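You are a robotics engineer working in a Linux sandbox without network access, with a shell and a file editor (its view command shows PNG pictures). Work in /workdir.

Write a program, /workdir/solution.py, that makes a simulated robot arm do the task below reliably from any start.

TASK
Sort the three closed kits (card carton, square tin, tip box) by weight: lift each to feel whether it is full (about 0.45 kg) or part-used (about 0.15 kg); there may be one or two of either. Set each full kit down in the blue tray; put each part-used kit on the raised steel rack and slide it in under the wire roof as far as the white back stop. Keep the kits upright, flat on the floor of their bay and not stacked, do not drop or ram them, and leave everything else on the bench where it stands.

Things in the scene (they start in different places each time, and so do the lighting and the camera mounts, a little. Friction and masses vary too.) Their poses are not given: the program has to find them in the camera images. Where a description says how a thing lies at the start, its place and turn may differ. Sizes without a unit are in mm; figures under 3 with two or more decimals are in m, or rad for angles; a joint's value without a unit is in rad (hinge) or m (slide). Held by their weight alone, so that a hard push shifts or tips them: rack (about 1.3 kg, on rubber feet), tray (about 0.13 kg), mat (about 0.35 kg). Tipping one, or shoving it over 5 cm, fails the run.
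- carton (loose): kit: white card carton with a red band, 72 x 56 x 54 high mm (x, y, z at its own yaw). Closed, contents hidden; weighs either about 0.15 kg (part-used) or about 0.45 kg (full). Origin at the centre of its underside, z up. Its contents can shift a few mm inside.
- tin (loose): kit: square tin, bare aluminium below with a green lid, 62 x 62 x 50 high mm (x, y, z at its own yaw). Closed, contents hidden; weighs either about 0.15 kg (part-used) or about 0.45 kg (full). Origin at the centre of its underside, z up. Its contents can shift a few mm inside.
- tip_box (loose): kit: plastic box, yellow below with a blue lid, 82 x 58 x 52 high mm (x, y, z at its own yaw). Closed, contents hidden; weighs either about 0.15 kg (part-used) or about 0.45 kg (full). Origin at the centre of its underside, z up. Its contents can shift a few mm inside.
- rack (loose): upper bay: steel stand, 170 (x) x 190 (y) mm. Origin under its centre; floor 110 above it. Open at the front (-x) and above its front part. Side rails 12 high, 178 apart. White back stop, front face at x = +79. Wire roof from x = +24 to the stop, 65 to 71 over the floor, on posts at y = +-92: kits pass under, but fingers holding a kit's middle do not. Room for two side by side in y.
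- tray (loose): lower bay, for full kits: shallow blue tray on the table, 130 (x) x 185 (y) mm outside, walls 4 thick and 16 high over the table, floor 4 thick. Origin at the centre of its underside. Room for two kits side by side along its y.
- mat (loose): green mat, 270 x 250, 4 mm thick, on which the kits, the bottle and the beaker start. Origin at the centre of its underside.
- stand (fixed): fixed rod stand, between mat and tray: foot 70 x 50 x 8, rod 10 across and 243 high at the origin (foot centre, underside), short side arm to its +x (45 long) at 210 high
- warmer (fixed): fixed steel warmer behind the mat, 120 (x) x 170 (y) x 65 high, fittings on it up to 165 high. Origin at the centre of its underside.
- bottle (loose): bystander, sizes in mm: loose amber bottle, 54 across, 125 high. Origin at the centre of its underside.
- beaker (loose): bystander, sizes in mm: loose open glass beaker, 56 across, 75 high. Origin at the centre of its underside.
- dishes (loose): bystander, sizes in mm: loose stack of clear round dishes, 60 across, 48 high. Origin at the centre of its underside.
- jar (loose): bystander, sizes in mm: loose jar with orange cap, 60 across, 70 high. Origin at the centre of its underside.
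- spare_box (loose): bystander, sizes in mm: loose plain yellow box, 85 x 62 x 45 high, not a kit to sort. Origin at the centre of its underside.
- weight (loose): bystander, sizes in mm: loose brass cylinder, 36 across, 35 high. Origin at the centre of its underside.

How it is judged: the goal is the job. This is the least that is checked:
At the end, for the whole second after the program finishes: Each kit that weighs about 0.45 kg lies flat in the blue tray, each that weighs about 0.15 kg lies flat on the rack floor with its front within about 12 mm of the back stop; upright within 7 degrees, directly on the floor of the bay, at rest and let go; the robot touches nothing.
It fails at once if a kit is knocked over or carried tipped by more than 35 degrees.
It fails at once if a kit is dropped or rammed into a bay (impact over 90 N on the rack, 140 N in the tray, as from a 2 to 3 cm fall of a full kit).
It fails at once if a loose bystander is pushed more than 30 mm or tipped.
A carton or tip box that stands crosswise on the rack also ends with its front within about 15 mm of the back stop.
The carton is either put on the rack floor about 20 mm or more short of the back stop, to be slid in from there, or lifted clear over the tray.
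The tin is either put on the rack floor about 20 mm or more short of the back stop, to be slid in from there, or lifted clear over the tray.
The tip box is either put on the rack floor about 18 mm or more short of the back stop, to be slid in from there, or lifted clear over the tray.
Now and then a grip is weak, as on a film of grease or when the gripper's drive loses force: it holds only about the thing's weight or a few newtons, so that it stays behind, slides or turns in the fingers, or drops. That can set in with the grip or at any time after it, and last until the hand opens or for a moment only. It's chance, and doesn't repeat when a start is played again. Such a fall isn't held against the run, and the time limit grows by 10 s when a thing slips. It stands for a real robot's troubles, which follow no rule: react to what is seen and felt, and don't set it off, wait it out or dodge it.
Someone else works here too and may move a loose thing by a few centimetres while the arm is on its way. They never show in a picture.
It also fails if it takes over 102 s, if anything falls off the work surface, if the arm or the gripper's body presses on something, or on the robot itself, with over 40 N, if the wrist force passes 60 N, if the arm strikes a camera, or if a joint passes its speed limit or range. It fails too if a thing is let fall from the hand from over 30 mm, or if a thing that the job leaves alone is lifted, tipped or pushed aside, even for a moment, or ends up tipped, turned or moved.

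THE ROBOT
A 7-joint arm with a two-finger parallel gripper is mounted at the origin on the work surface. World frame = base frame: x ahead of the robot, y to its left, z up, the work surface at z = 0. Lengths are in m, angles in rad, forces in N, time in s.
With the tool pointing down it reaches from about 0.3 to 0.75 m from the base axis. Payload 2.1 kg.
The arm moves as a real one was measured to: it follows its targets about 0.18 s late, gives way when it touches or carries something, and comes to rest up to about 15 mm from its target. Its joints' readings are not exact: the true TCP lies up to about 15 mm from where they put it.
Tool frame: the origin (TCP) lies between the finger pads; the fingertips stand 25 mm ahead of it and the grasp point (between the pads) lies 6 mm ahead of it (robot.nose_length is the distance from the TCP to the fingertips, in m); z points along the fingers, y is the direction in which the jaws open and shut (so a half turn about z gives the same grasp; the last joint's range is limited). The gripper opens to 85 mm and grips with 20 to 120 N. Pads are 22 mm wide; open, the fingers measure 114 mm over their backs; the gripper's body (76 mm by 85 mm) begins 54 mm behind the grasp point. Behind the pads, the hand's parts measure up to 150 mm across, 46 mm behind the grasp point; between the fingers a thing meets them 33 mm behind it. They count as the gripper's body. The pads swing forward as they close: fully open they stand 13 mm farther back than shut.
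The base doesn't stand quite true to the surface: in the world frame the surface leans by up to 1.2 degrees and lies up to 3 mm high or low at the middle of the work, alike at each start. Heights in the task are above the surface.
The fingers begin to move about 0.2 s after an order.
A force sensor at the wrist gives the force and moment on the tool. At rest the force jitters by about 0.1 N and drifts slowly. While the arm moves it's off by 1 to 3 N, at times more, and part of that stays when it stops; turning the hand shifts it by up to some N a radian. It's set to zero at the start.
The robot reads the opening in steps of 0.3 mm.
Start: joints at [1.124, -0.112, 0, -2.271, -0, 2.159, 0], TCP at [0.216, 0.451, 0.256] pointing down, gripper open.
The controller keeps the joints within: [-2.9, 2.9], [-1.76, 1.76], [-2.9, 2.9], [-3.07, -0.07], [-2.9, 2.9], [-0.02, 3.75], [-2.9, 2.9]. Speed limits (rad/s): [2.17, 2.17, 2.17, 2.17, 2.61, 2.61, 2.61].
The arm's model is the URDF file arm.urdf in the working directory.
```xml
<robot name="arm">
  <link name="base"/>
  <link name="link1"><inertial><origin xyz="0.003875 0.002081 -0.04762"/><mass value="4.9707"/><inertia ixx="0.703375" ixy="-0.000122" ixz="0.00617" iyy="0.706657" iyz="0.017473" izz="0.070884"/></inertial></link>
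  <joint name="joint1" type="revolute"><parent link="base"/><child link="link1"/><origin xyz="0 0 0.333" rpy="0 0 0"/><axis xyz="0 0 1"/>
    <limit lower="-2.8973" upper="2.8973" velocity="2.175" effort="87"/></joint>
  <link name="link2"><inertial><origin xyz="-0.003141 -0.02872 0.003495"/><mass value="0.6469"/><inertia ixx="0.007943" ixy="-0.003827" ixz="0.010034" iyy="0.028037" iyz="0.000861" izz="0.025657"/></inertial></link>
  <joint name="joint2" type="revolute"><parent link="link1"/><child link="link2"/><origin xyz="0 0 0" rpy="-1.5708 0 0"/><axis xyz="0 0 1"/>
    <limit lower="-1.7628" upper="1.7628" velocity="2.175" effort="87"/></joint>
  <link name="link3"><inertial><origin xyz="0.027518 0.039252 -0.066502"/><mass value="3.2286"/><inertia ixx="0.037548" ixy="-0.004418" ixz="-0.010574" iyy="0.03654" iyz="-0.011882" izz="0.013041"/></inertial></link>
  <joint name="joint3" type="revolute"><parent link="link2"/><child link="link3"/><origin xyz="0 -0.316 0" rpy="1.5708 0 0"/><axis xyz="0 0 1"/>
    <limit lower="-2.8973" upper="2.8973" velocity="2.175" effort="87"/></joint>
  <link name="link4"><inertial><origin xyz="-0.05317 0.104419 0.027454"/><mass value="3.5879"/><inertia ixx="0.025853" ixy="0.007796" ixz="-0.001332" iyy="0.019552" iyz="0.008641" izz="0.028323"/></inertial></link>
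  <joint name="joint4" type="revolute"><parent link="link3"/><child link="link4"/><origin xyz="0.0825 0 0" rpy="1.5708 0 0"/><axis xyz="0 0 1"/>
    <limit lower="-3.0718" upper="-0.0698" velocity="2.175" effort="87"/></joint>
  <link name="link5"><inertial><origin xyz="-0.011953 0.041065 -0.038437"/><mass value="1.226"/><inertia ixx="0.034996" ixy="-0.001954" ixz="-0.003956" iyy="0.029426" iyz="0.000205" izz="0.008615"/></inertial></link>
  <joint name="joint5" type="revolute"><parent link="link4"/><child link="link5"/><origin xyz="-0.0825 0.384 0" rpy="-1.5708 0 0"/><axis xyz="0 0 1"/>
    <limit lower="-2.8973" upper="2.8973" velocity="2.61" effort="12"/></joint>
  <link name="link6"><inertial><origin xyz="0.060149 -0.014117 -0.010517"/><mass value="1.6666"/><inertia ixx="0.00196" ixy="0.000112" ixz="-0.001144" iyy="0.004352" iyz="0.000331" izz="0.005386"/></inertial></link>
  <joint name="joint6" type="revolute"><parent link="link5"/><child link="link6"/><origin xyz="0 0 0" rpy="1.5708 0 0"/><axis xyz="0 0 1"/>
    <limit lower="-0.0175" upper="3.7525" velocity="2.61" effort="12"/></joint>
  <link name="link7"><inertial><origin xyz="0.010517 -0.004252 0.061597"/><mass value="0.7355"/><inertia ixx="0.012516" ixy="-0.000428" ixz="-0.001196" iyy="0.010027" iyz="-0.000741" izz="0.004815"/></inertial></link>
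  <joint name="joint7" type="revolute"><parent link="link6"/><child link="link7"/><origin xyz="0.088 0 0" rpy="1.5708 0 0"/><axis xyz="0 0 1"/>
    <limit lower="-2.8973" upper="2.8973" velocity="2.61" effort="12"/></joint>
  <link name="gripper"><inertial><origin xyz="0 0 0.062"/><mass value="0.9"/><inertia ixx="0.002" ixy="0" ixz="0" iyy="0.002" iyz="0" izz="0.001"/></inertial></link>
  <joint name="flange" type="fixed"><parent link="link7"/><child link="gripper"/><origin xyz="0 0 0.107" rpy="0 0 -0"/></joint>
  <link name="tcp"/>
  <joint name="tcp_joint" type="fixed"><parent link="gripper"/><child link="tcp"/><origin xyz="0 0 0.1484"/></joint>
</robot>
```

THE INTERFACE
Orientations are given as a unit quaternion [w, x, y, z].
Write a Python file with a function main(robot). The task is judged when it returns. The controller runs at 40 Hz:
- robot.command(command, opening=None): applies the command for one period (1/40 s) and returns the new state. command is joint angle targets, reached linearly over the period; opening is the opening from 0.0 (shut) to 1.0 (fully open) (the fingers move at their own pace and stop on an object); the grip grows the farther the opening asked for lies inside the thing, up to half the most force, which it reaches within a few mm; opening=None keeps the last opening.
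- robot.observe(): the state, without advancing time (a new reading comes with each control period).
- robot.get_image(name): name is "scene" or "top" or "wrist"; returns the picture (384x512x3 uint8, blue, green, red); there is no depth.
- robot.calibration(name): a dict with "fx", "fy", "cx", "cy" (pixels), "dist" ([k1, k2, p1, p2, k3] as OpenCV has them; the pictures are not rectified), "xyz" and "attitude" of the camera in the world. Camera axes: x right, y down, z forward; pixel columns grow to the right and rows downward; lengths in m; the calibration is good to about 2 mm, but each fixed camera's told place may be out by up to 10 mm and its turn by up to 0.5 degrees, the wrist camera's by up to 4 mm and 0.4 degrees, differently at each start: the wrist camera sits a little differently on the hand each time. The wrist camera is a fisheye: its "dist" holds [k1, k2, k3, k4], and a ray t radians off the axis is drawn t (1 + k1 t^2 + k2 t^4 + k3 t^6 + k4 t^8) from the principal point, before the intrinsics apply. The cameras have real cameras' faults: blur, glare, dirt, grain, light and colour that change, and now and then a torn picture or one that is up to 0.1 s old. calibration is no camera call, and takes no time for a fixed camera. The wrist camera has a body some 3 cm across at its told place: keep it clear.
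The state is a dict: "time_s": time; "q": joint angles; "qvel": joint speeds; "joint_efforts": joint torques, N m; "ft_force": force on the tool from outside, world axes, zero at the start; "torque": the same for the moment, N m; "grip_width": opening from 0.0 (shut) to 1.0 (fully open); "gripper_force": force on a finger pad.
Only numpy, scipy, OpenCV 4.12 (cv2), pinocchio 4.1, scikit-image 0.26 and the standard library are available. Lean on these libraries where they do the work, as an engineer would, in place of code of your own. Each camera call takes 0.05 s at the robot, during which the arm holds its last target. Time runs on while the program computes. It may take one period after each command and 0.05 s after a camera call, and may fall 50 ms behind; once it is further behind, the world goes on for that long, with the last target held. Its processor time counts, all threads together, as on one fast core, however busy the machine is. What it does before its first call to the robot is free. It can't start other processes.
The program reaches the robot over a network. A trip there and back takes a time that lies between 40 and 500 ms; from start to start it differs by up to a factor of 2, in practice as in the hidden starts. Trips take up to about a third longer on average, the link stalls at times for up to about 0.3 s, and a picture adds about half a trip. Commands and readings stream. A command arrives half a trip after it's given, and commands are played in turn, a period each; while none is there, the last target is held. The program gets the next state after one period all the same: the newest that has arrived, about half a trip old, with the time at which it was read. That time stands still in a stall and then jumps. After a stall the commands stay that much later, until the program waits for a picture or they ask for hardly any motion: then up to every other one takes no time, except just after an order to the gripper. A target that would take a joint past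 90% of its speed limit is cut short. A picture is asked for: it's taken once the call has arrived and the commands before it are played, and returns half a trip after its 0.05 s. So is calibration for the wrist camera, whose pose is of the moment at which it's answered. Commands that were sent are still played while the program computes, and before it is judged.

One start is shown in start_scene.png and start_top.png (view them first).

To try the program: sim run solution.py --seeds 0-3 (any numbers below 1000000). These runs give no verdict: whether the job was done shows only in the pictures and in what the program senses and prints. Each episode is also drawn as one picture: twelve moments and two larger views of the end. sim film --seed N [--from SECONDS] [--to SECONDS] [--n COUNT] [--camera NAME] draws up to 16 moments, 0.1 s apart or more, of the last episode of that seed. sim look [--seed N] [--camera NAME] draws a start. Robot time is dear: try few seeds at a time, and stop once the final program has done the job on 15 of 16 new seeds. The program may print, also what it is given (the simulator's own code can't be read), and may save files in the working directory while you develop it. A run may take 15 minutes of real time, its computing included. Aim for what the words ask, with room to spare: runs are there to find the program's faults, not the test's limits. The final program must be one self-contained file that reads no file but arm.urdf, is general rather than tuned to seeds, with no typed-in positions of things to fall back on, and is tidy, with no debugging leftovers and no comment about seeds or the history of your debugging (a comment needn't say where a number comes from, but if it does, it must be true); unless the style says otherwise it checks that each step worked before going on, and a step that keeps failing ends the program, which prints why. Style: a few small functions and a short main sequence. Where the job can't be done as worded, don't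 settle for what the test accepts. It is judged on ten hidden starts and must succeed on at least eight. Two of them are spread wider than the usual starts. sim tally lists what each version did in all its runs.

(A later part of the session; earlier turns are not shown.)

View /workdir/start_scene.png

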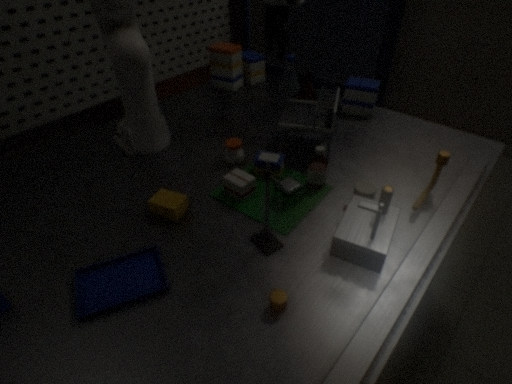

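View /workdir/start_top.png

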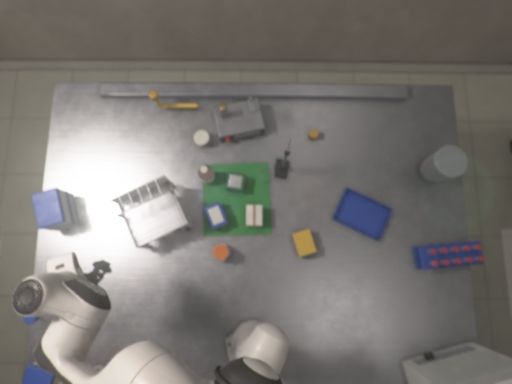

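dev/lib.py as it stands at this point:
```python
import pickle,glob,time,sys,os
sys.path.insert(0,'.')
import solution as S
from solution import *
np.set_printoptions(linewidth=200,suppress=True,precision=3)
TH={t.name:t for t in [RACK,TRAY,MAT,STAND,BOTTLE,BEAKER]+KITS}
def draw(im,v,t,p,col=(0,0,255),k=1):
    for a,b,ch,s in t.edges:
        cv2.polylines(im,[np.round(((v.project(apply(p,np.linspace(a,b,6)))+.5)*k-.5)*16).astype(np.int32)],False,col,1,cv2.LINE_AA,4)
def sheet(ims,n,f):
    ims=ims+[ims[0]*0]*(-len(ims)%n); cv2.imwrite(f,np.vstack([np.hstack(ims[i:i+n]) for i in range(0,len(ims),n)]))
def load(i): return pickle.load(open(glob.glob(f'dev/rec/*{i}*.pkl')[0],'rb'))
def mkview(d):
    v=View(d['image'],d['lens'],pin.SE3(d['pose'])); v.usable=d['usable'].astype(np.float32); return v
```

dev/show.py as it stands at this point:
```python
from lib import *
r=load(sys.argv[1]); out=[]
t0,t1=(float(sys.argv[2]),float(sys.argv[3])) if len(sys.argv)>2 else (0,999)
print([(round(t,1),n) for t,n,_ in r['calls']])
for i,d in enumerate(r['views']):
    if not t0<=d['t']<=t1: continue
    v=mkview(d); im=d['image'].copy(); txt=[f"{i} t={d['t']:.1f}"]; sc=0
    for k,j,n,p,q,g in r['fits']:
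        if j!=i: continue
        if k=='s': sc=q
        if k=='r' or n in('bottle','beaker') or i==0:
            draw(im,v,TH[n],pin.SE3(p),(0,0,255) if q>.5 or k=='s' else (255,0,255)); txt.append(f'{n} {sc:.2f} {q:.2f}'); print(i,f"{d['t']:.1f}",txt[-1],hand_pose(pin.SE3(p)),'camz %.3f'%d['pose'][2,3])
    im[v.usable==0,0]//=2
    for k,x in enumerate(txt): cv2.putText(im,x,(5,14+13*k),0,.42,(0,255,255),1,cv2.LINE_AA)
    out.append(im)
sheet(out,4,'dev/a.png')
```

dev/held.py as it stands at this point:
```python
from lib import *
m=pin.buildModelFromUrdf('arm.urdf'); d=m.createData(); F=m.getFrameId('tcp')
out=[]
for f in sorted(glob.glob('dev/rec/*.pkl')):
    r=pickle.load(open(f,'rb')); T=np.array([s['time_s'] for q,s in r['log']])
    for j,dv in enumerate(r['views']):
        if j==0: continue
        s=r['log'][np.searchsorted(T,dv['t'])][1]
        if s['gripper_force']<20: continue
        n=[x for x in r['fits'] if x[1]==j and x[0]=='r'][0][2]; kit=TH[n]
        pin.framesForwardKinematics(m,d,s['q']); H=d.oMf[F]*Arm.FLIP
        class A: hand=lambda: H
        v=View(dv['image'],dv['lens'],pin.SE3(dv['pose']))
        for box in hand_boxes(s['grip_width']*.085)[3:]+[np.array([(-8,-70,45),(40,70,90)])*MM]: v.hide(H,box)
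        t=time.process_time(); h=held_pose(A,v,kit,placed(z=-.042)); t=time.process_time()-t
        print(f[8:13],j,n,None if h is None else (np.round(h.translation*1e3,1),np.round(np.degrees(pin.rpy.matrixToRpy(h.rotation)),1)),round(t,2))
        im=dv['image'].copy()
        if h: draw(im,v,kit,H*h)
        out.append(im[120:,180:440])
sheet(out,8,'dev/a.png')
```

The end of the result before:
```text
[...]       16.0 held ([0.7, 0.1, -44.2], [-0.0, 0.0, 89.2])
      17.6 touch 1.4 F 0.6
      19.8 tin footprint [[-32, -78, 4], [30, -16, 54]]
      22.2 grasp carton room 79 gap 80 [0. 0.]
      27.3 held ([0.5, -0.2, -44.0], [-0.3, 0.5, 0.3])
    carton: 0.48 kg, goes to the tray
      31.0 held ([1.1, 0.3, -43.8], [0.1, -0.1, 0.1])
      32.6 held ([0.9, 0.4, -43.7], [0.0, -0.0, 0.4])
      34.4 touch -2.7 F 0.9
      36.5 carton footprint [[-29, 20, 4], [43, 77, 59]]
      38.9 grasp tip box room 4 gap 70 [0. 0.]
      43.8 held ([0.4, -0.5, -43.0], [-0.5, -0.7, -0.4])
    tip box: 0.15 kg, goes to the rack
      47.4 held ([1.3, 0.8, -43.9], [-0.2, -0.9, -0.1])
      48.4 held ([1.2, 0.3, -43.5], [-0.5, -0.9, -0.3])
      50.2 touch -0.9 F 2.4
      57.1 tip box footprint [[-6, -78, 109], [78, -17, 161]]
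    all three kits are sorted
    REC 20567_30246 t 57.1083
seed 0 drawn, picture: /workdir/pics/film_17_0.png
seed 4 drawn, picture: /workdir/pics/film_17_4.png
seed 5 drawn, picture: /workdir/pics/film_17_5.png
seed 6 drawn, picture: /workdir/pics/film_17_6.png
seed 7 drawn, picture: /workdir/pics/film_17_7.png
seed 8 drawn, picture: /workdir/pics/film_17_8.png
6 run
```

```bash
cd /workdir; cat > dev/glass.py <<'E'
from lib import *
out=[]
for f in sorted(glob.glob('dev/rec/*.pkl'))[int(sys.argv[1]):]:
    r=pickle.load(open(f,'rb'))
    js=[x[1] for x in r['fits'] if x[2]=='beaker']
    for j in sorted({js[0],js[-1]}):
        d=r['views'][j]; v=mkview(d); im=cv2.resize(cv2.convertScaleAbs(d['image'],alpha=1.4),None,fx=2,fy=2,interpolation=cv2.INTER_CUBIC); o=[]
        for k,jj,n,p,q,g in r['fits']:
            if jj==j and n in('bottle','beaker'):
                P=pin.SE3(p); t=copy(TH[n]); t.edges=t.edges[:32:2]; draw(im,v,t,P,k=2); c=(v.project(P.translation+[0,0,.06])*2).astype(int).clip(110,[900,650])
                x=im[c[1]-110:c[1]+110,c[0]-110:c[0]+110].copy(); cv2.putText(x,f'{f[8:13]} {j} {q:.2f}',(3,12),0,.45,(0,255,255)); out.append(x)
sheet(out,8,'dev/a.png')
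E
python dev/glass.py 2
```

View /workdir/dev/a.png

```bash
cd /workdir; sim film --seed 8 --from 40.5 --to 45 --n 8 --camera wrist; sim film --seed 8 --from 50 --to 56 --n 12 --camera scene
```

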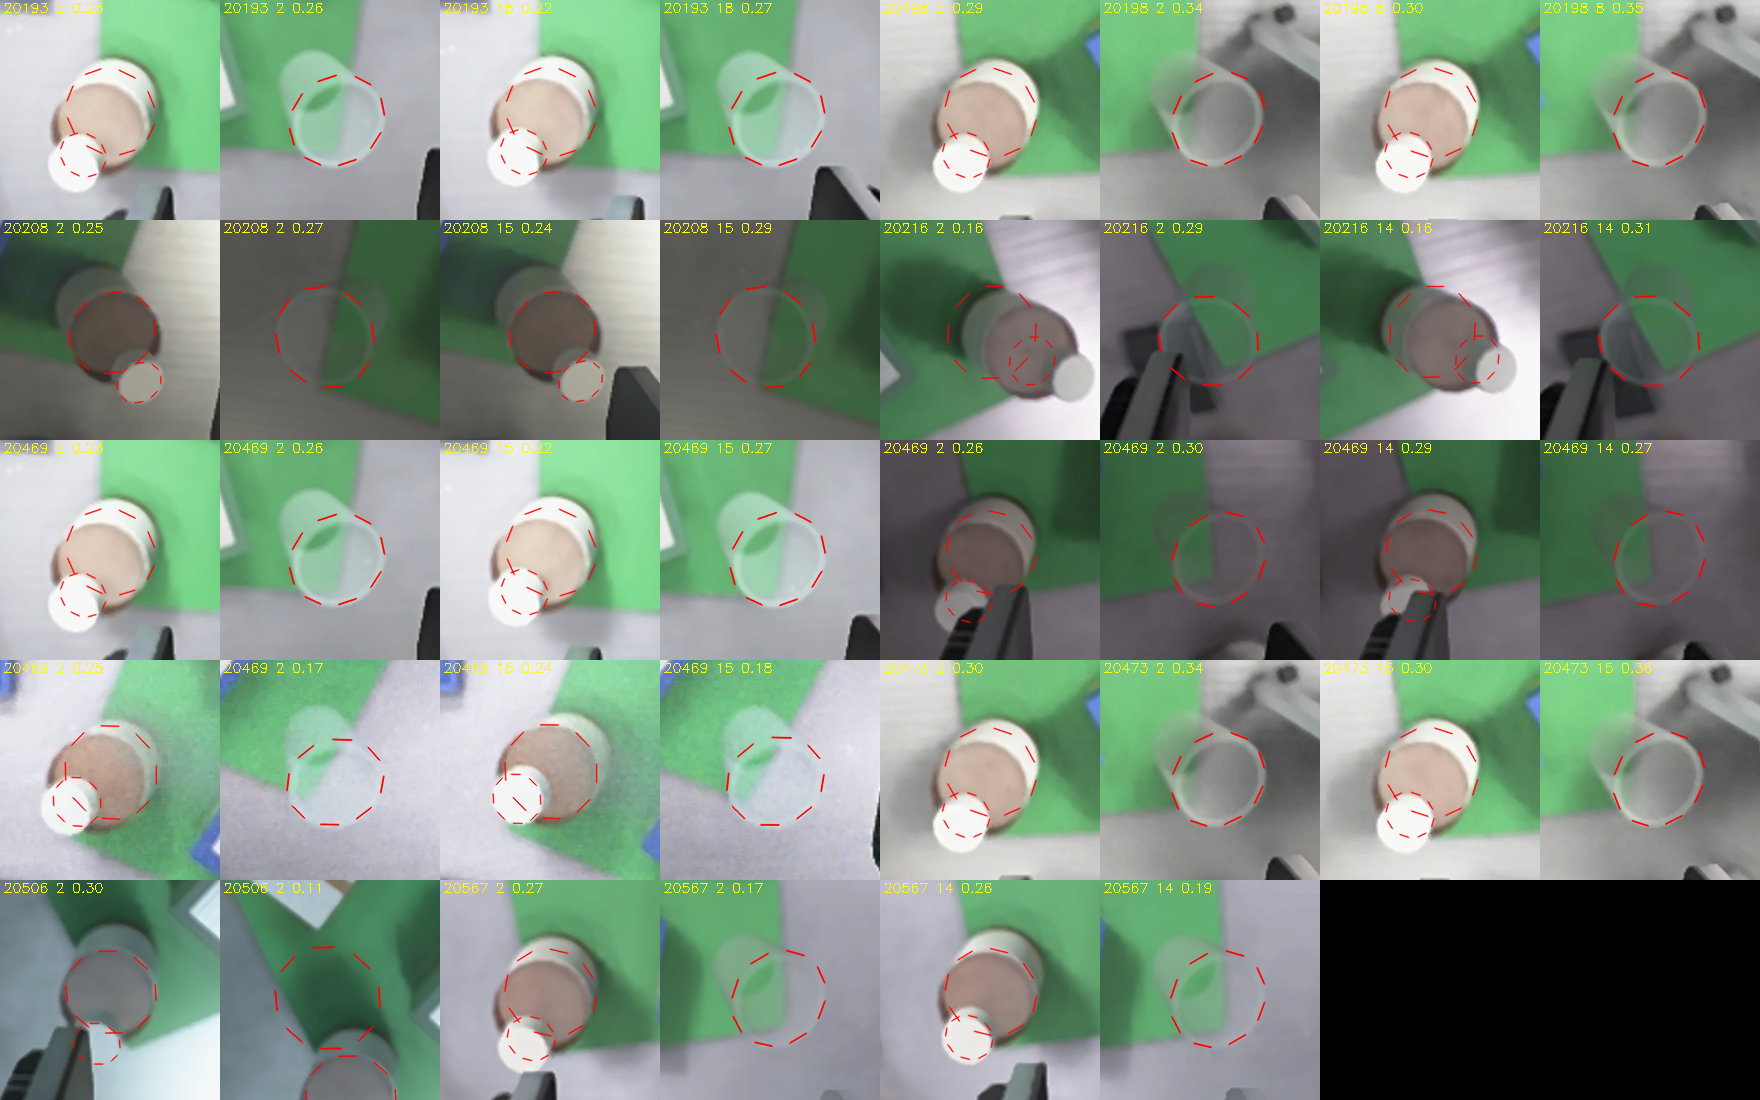

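```text
picture: /workdir/pics/part_0_8.png
picture: /workdir/pics/part_1_8.png
```

```bash
cd /workdir; cat > dev/glass2.py <<'E'
from lib import *
V={'a':ring(13,125,'grey',1)+ring(26,62,'blue',-1)+ring(27,6,'green',-1),
'b':ring(13,125,'grey',1)+ring(13,125,'grey',0)+ring(26,62,'red',1)+ring(27,6,'green',-1)+ring(26,62,'grey',0),
'c':ring(13,125,'grey',1)+ring(13,125,'red',-1)+ring(26,62,'blue',-1)+ring(26,62,'grey',-1)+ring(27,6,'green',-1),
'd':ring(13,125,'grey',1)+ring(13,125,'grey',0)+ring(26,62,'blue',-1)+ring(27,6,'green',-1)}
out=[]
for f in sorted(glob.glob('dev/rec/*.pkl'))[1:]:
    r=pickle.load(open(f,'rb'))
    k,j,n,p,q,g=[x for x in r['fits'] if x[2]=='bottle'][0]
    d=r['views'][j]; v=mkview(d); ks=[]
    for x in r['fits']:
        if x[1]==j and x[0]=='r' and TH[x[2]] in KITS: TH[x[2]].pose=pin.SE3(x[3]); ks.append(TH[x[2]])
    row=[]; g=pin.SE3(g); g.translation[2]=min(g.translation[2],.007)
    for n,e in V.items():
        t=Thing('b',(1,1,1),e,.05); s,t.pose=search(v,t,g,.125,0,.002,clear_of(ks,.06)); s2=search(v,t,g,.125,0,.002,clear_of(ks+[t],.06))[0]; row.append((round(float(s),2),round(float(s2),2)))
        im=cv2.resize(cv2.convertScaleAbs(d['image'],alpha=1.4),None,fx=2,fy=2,interpolation=cv2.INTER_CUBIC); t.edges=(ring(13,125,0,0)+ring(26,62,0,0)+ring(27,6,0,0))[::2]; draw(im,v,t,t.pose,k=2); c=(v.project(t.pose.translation+[0,0,.06])*2).astype(int).clip(110,[900,650])
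        out.append(im[c[1]-100:c[1]+100,c[0]-100:c[0]+100])
    print(f[8:13],row)
sheet(out,8,'dev/a.png')
E
python dev/glass2.py; python dev/show.py 20506 0 6 >/dev/null; cp dev/a.png dev/b.png; python dev/glass2.py >/dev/null
```

View /workdir/dev/a.png

View /workdir/dev/b.png

View /workdir/pics/part_0_8.png

View /workdir/pics/part_1_8.png

```text
19929 [(0.17, 0.12), (0.13, 0.11), (0.16, 0.13), (0.16, 0.12)]
20193 [(0.32, 0.11), (0.32, 0.1), (0.24, 0.13), (0.33, 0.09)]
20198 [(0.33, 0.1), (0.34, 0.16), (0.24, 0.18), (0.33, 0.09)]
20208 [(0.31, 0.09), (0.35, 0.1), (0.22, 0.11), (0.35, 0.08)]
20216 [(0.19, 0.06), (0.21, 0.07), (0.13, 0.1), (0.19, 0.06)]
20469 [(0.32, 0.11), (0.32, 0.1), (0.24, 0.13), (0.33, 0.1)]
20469 [(0.3, 0.07), (0.33, 0.1), (0.27, 0.09), (0.29, 0.06)]
20469 [(0.3, 0.09), (0.3, 0.09), (0.22, 0.09), (0.32, 0.12)]
20473 [(0.33, 0.1), (0.34, 0.16), (0.23, 0.18), (0.33, 0.09)]
20506 [(0.31, 0.12), (0.32, 0.06), (0.24, 0.09), (0.3, 0.11)]
20567 [(0.34, 0.07), (0.34, 0.07), (0.27, 0.09), (0.32, 0.07)]
```

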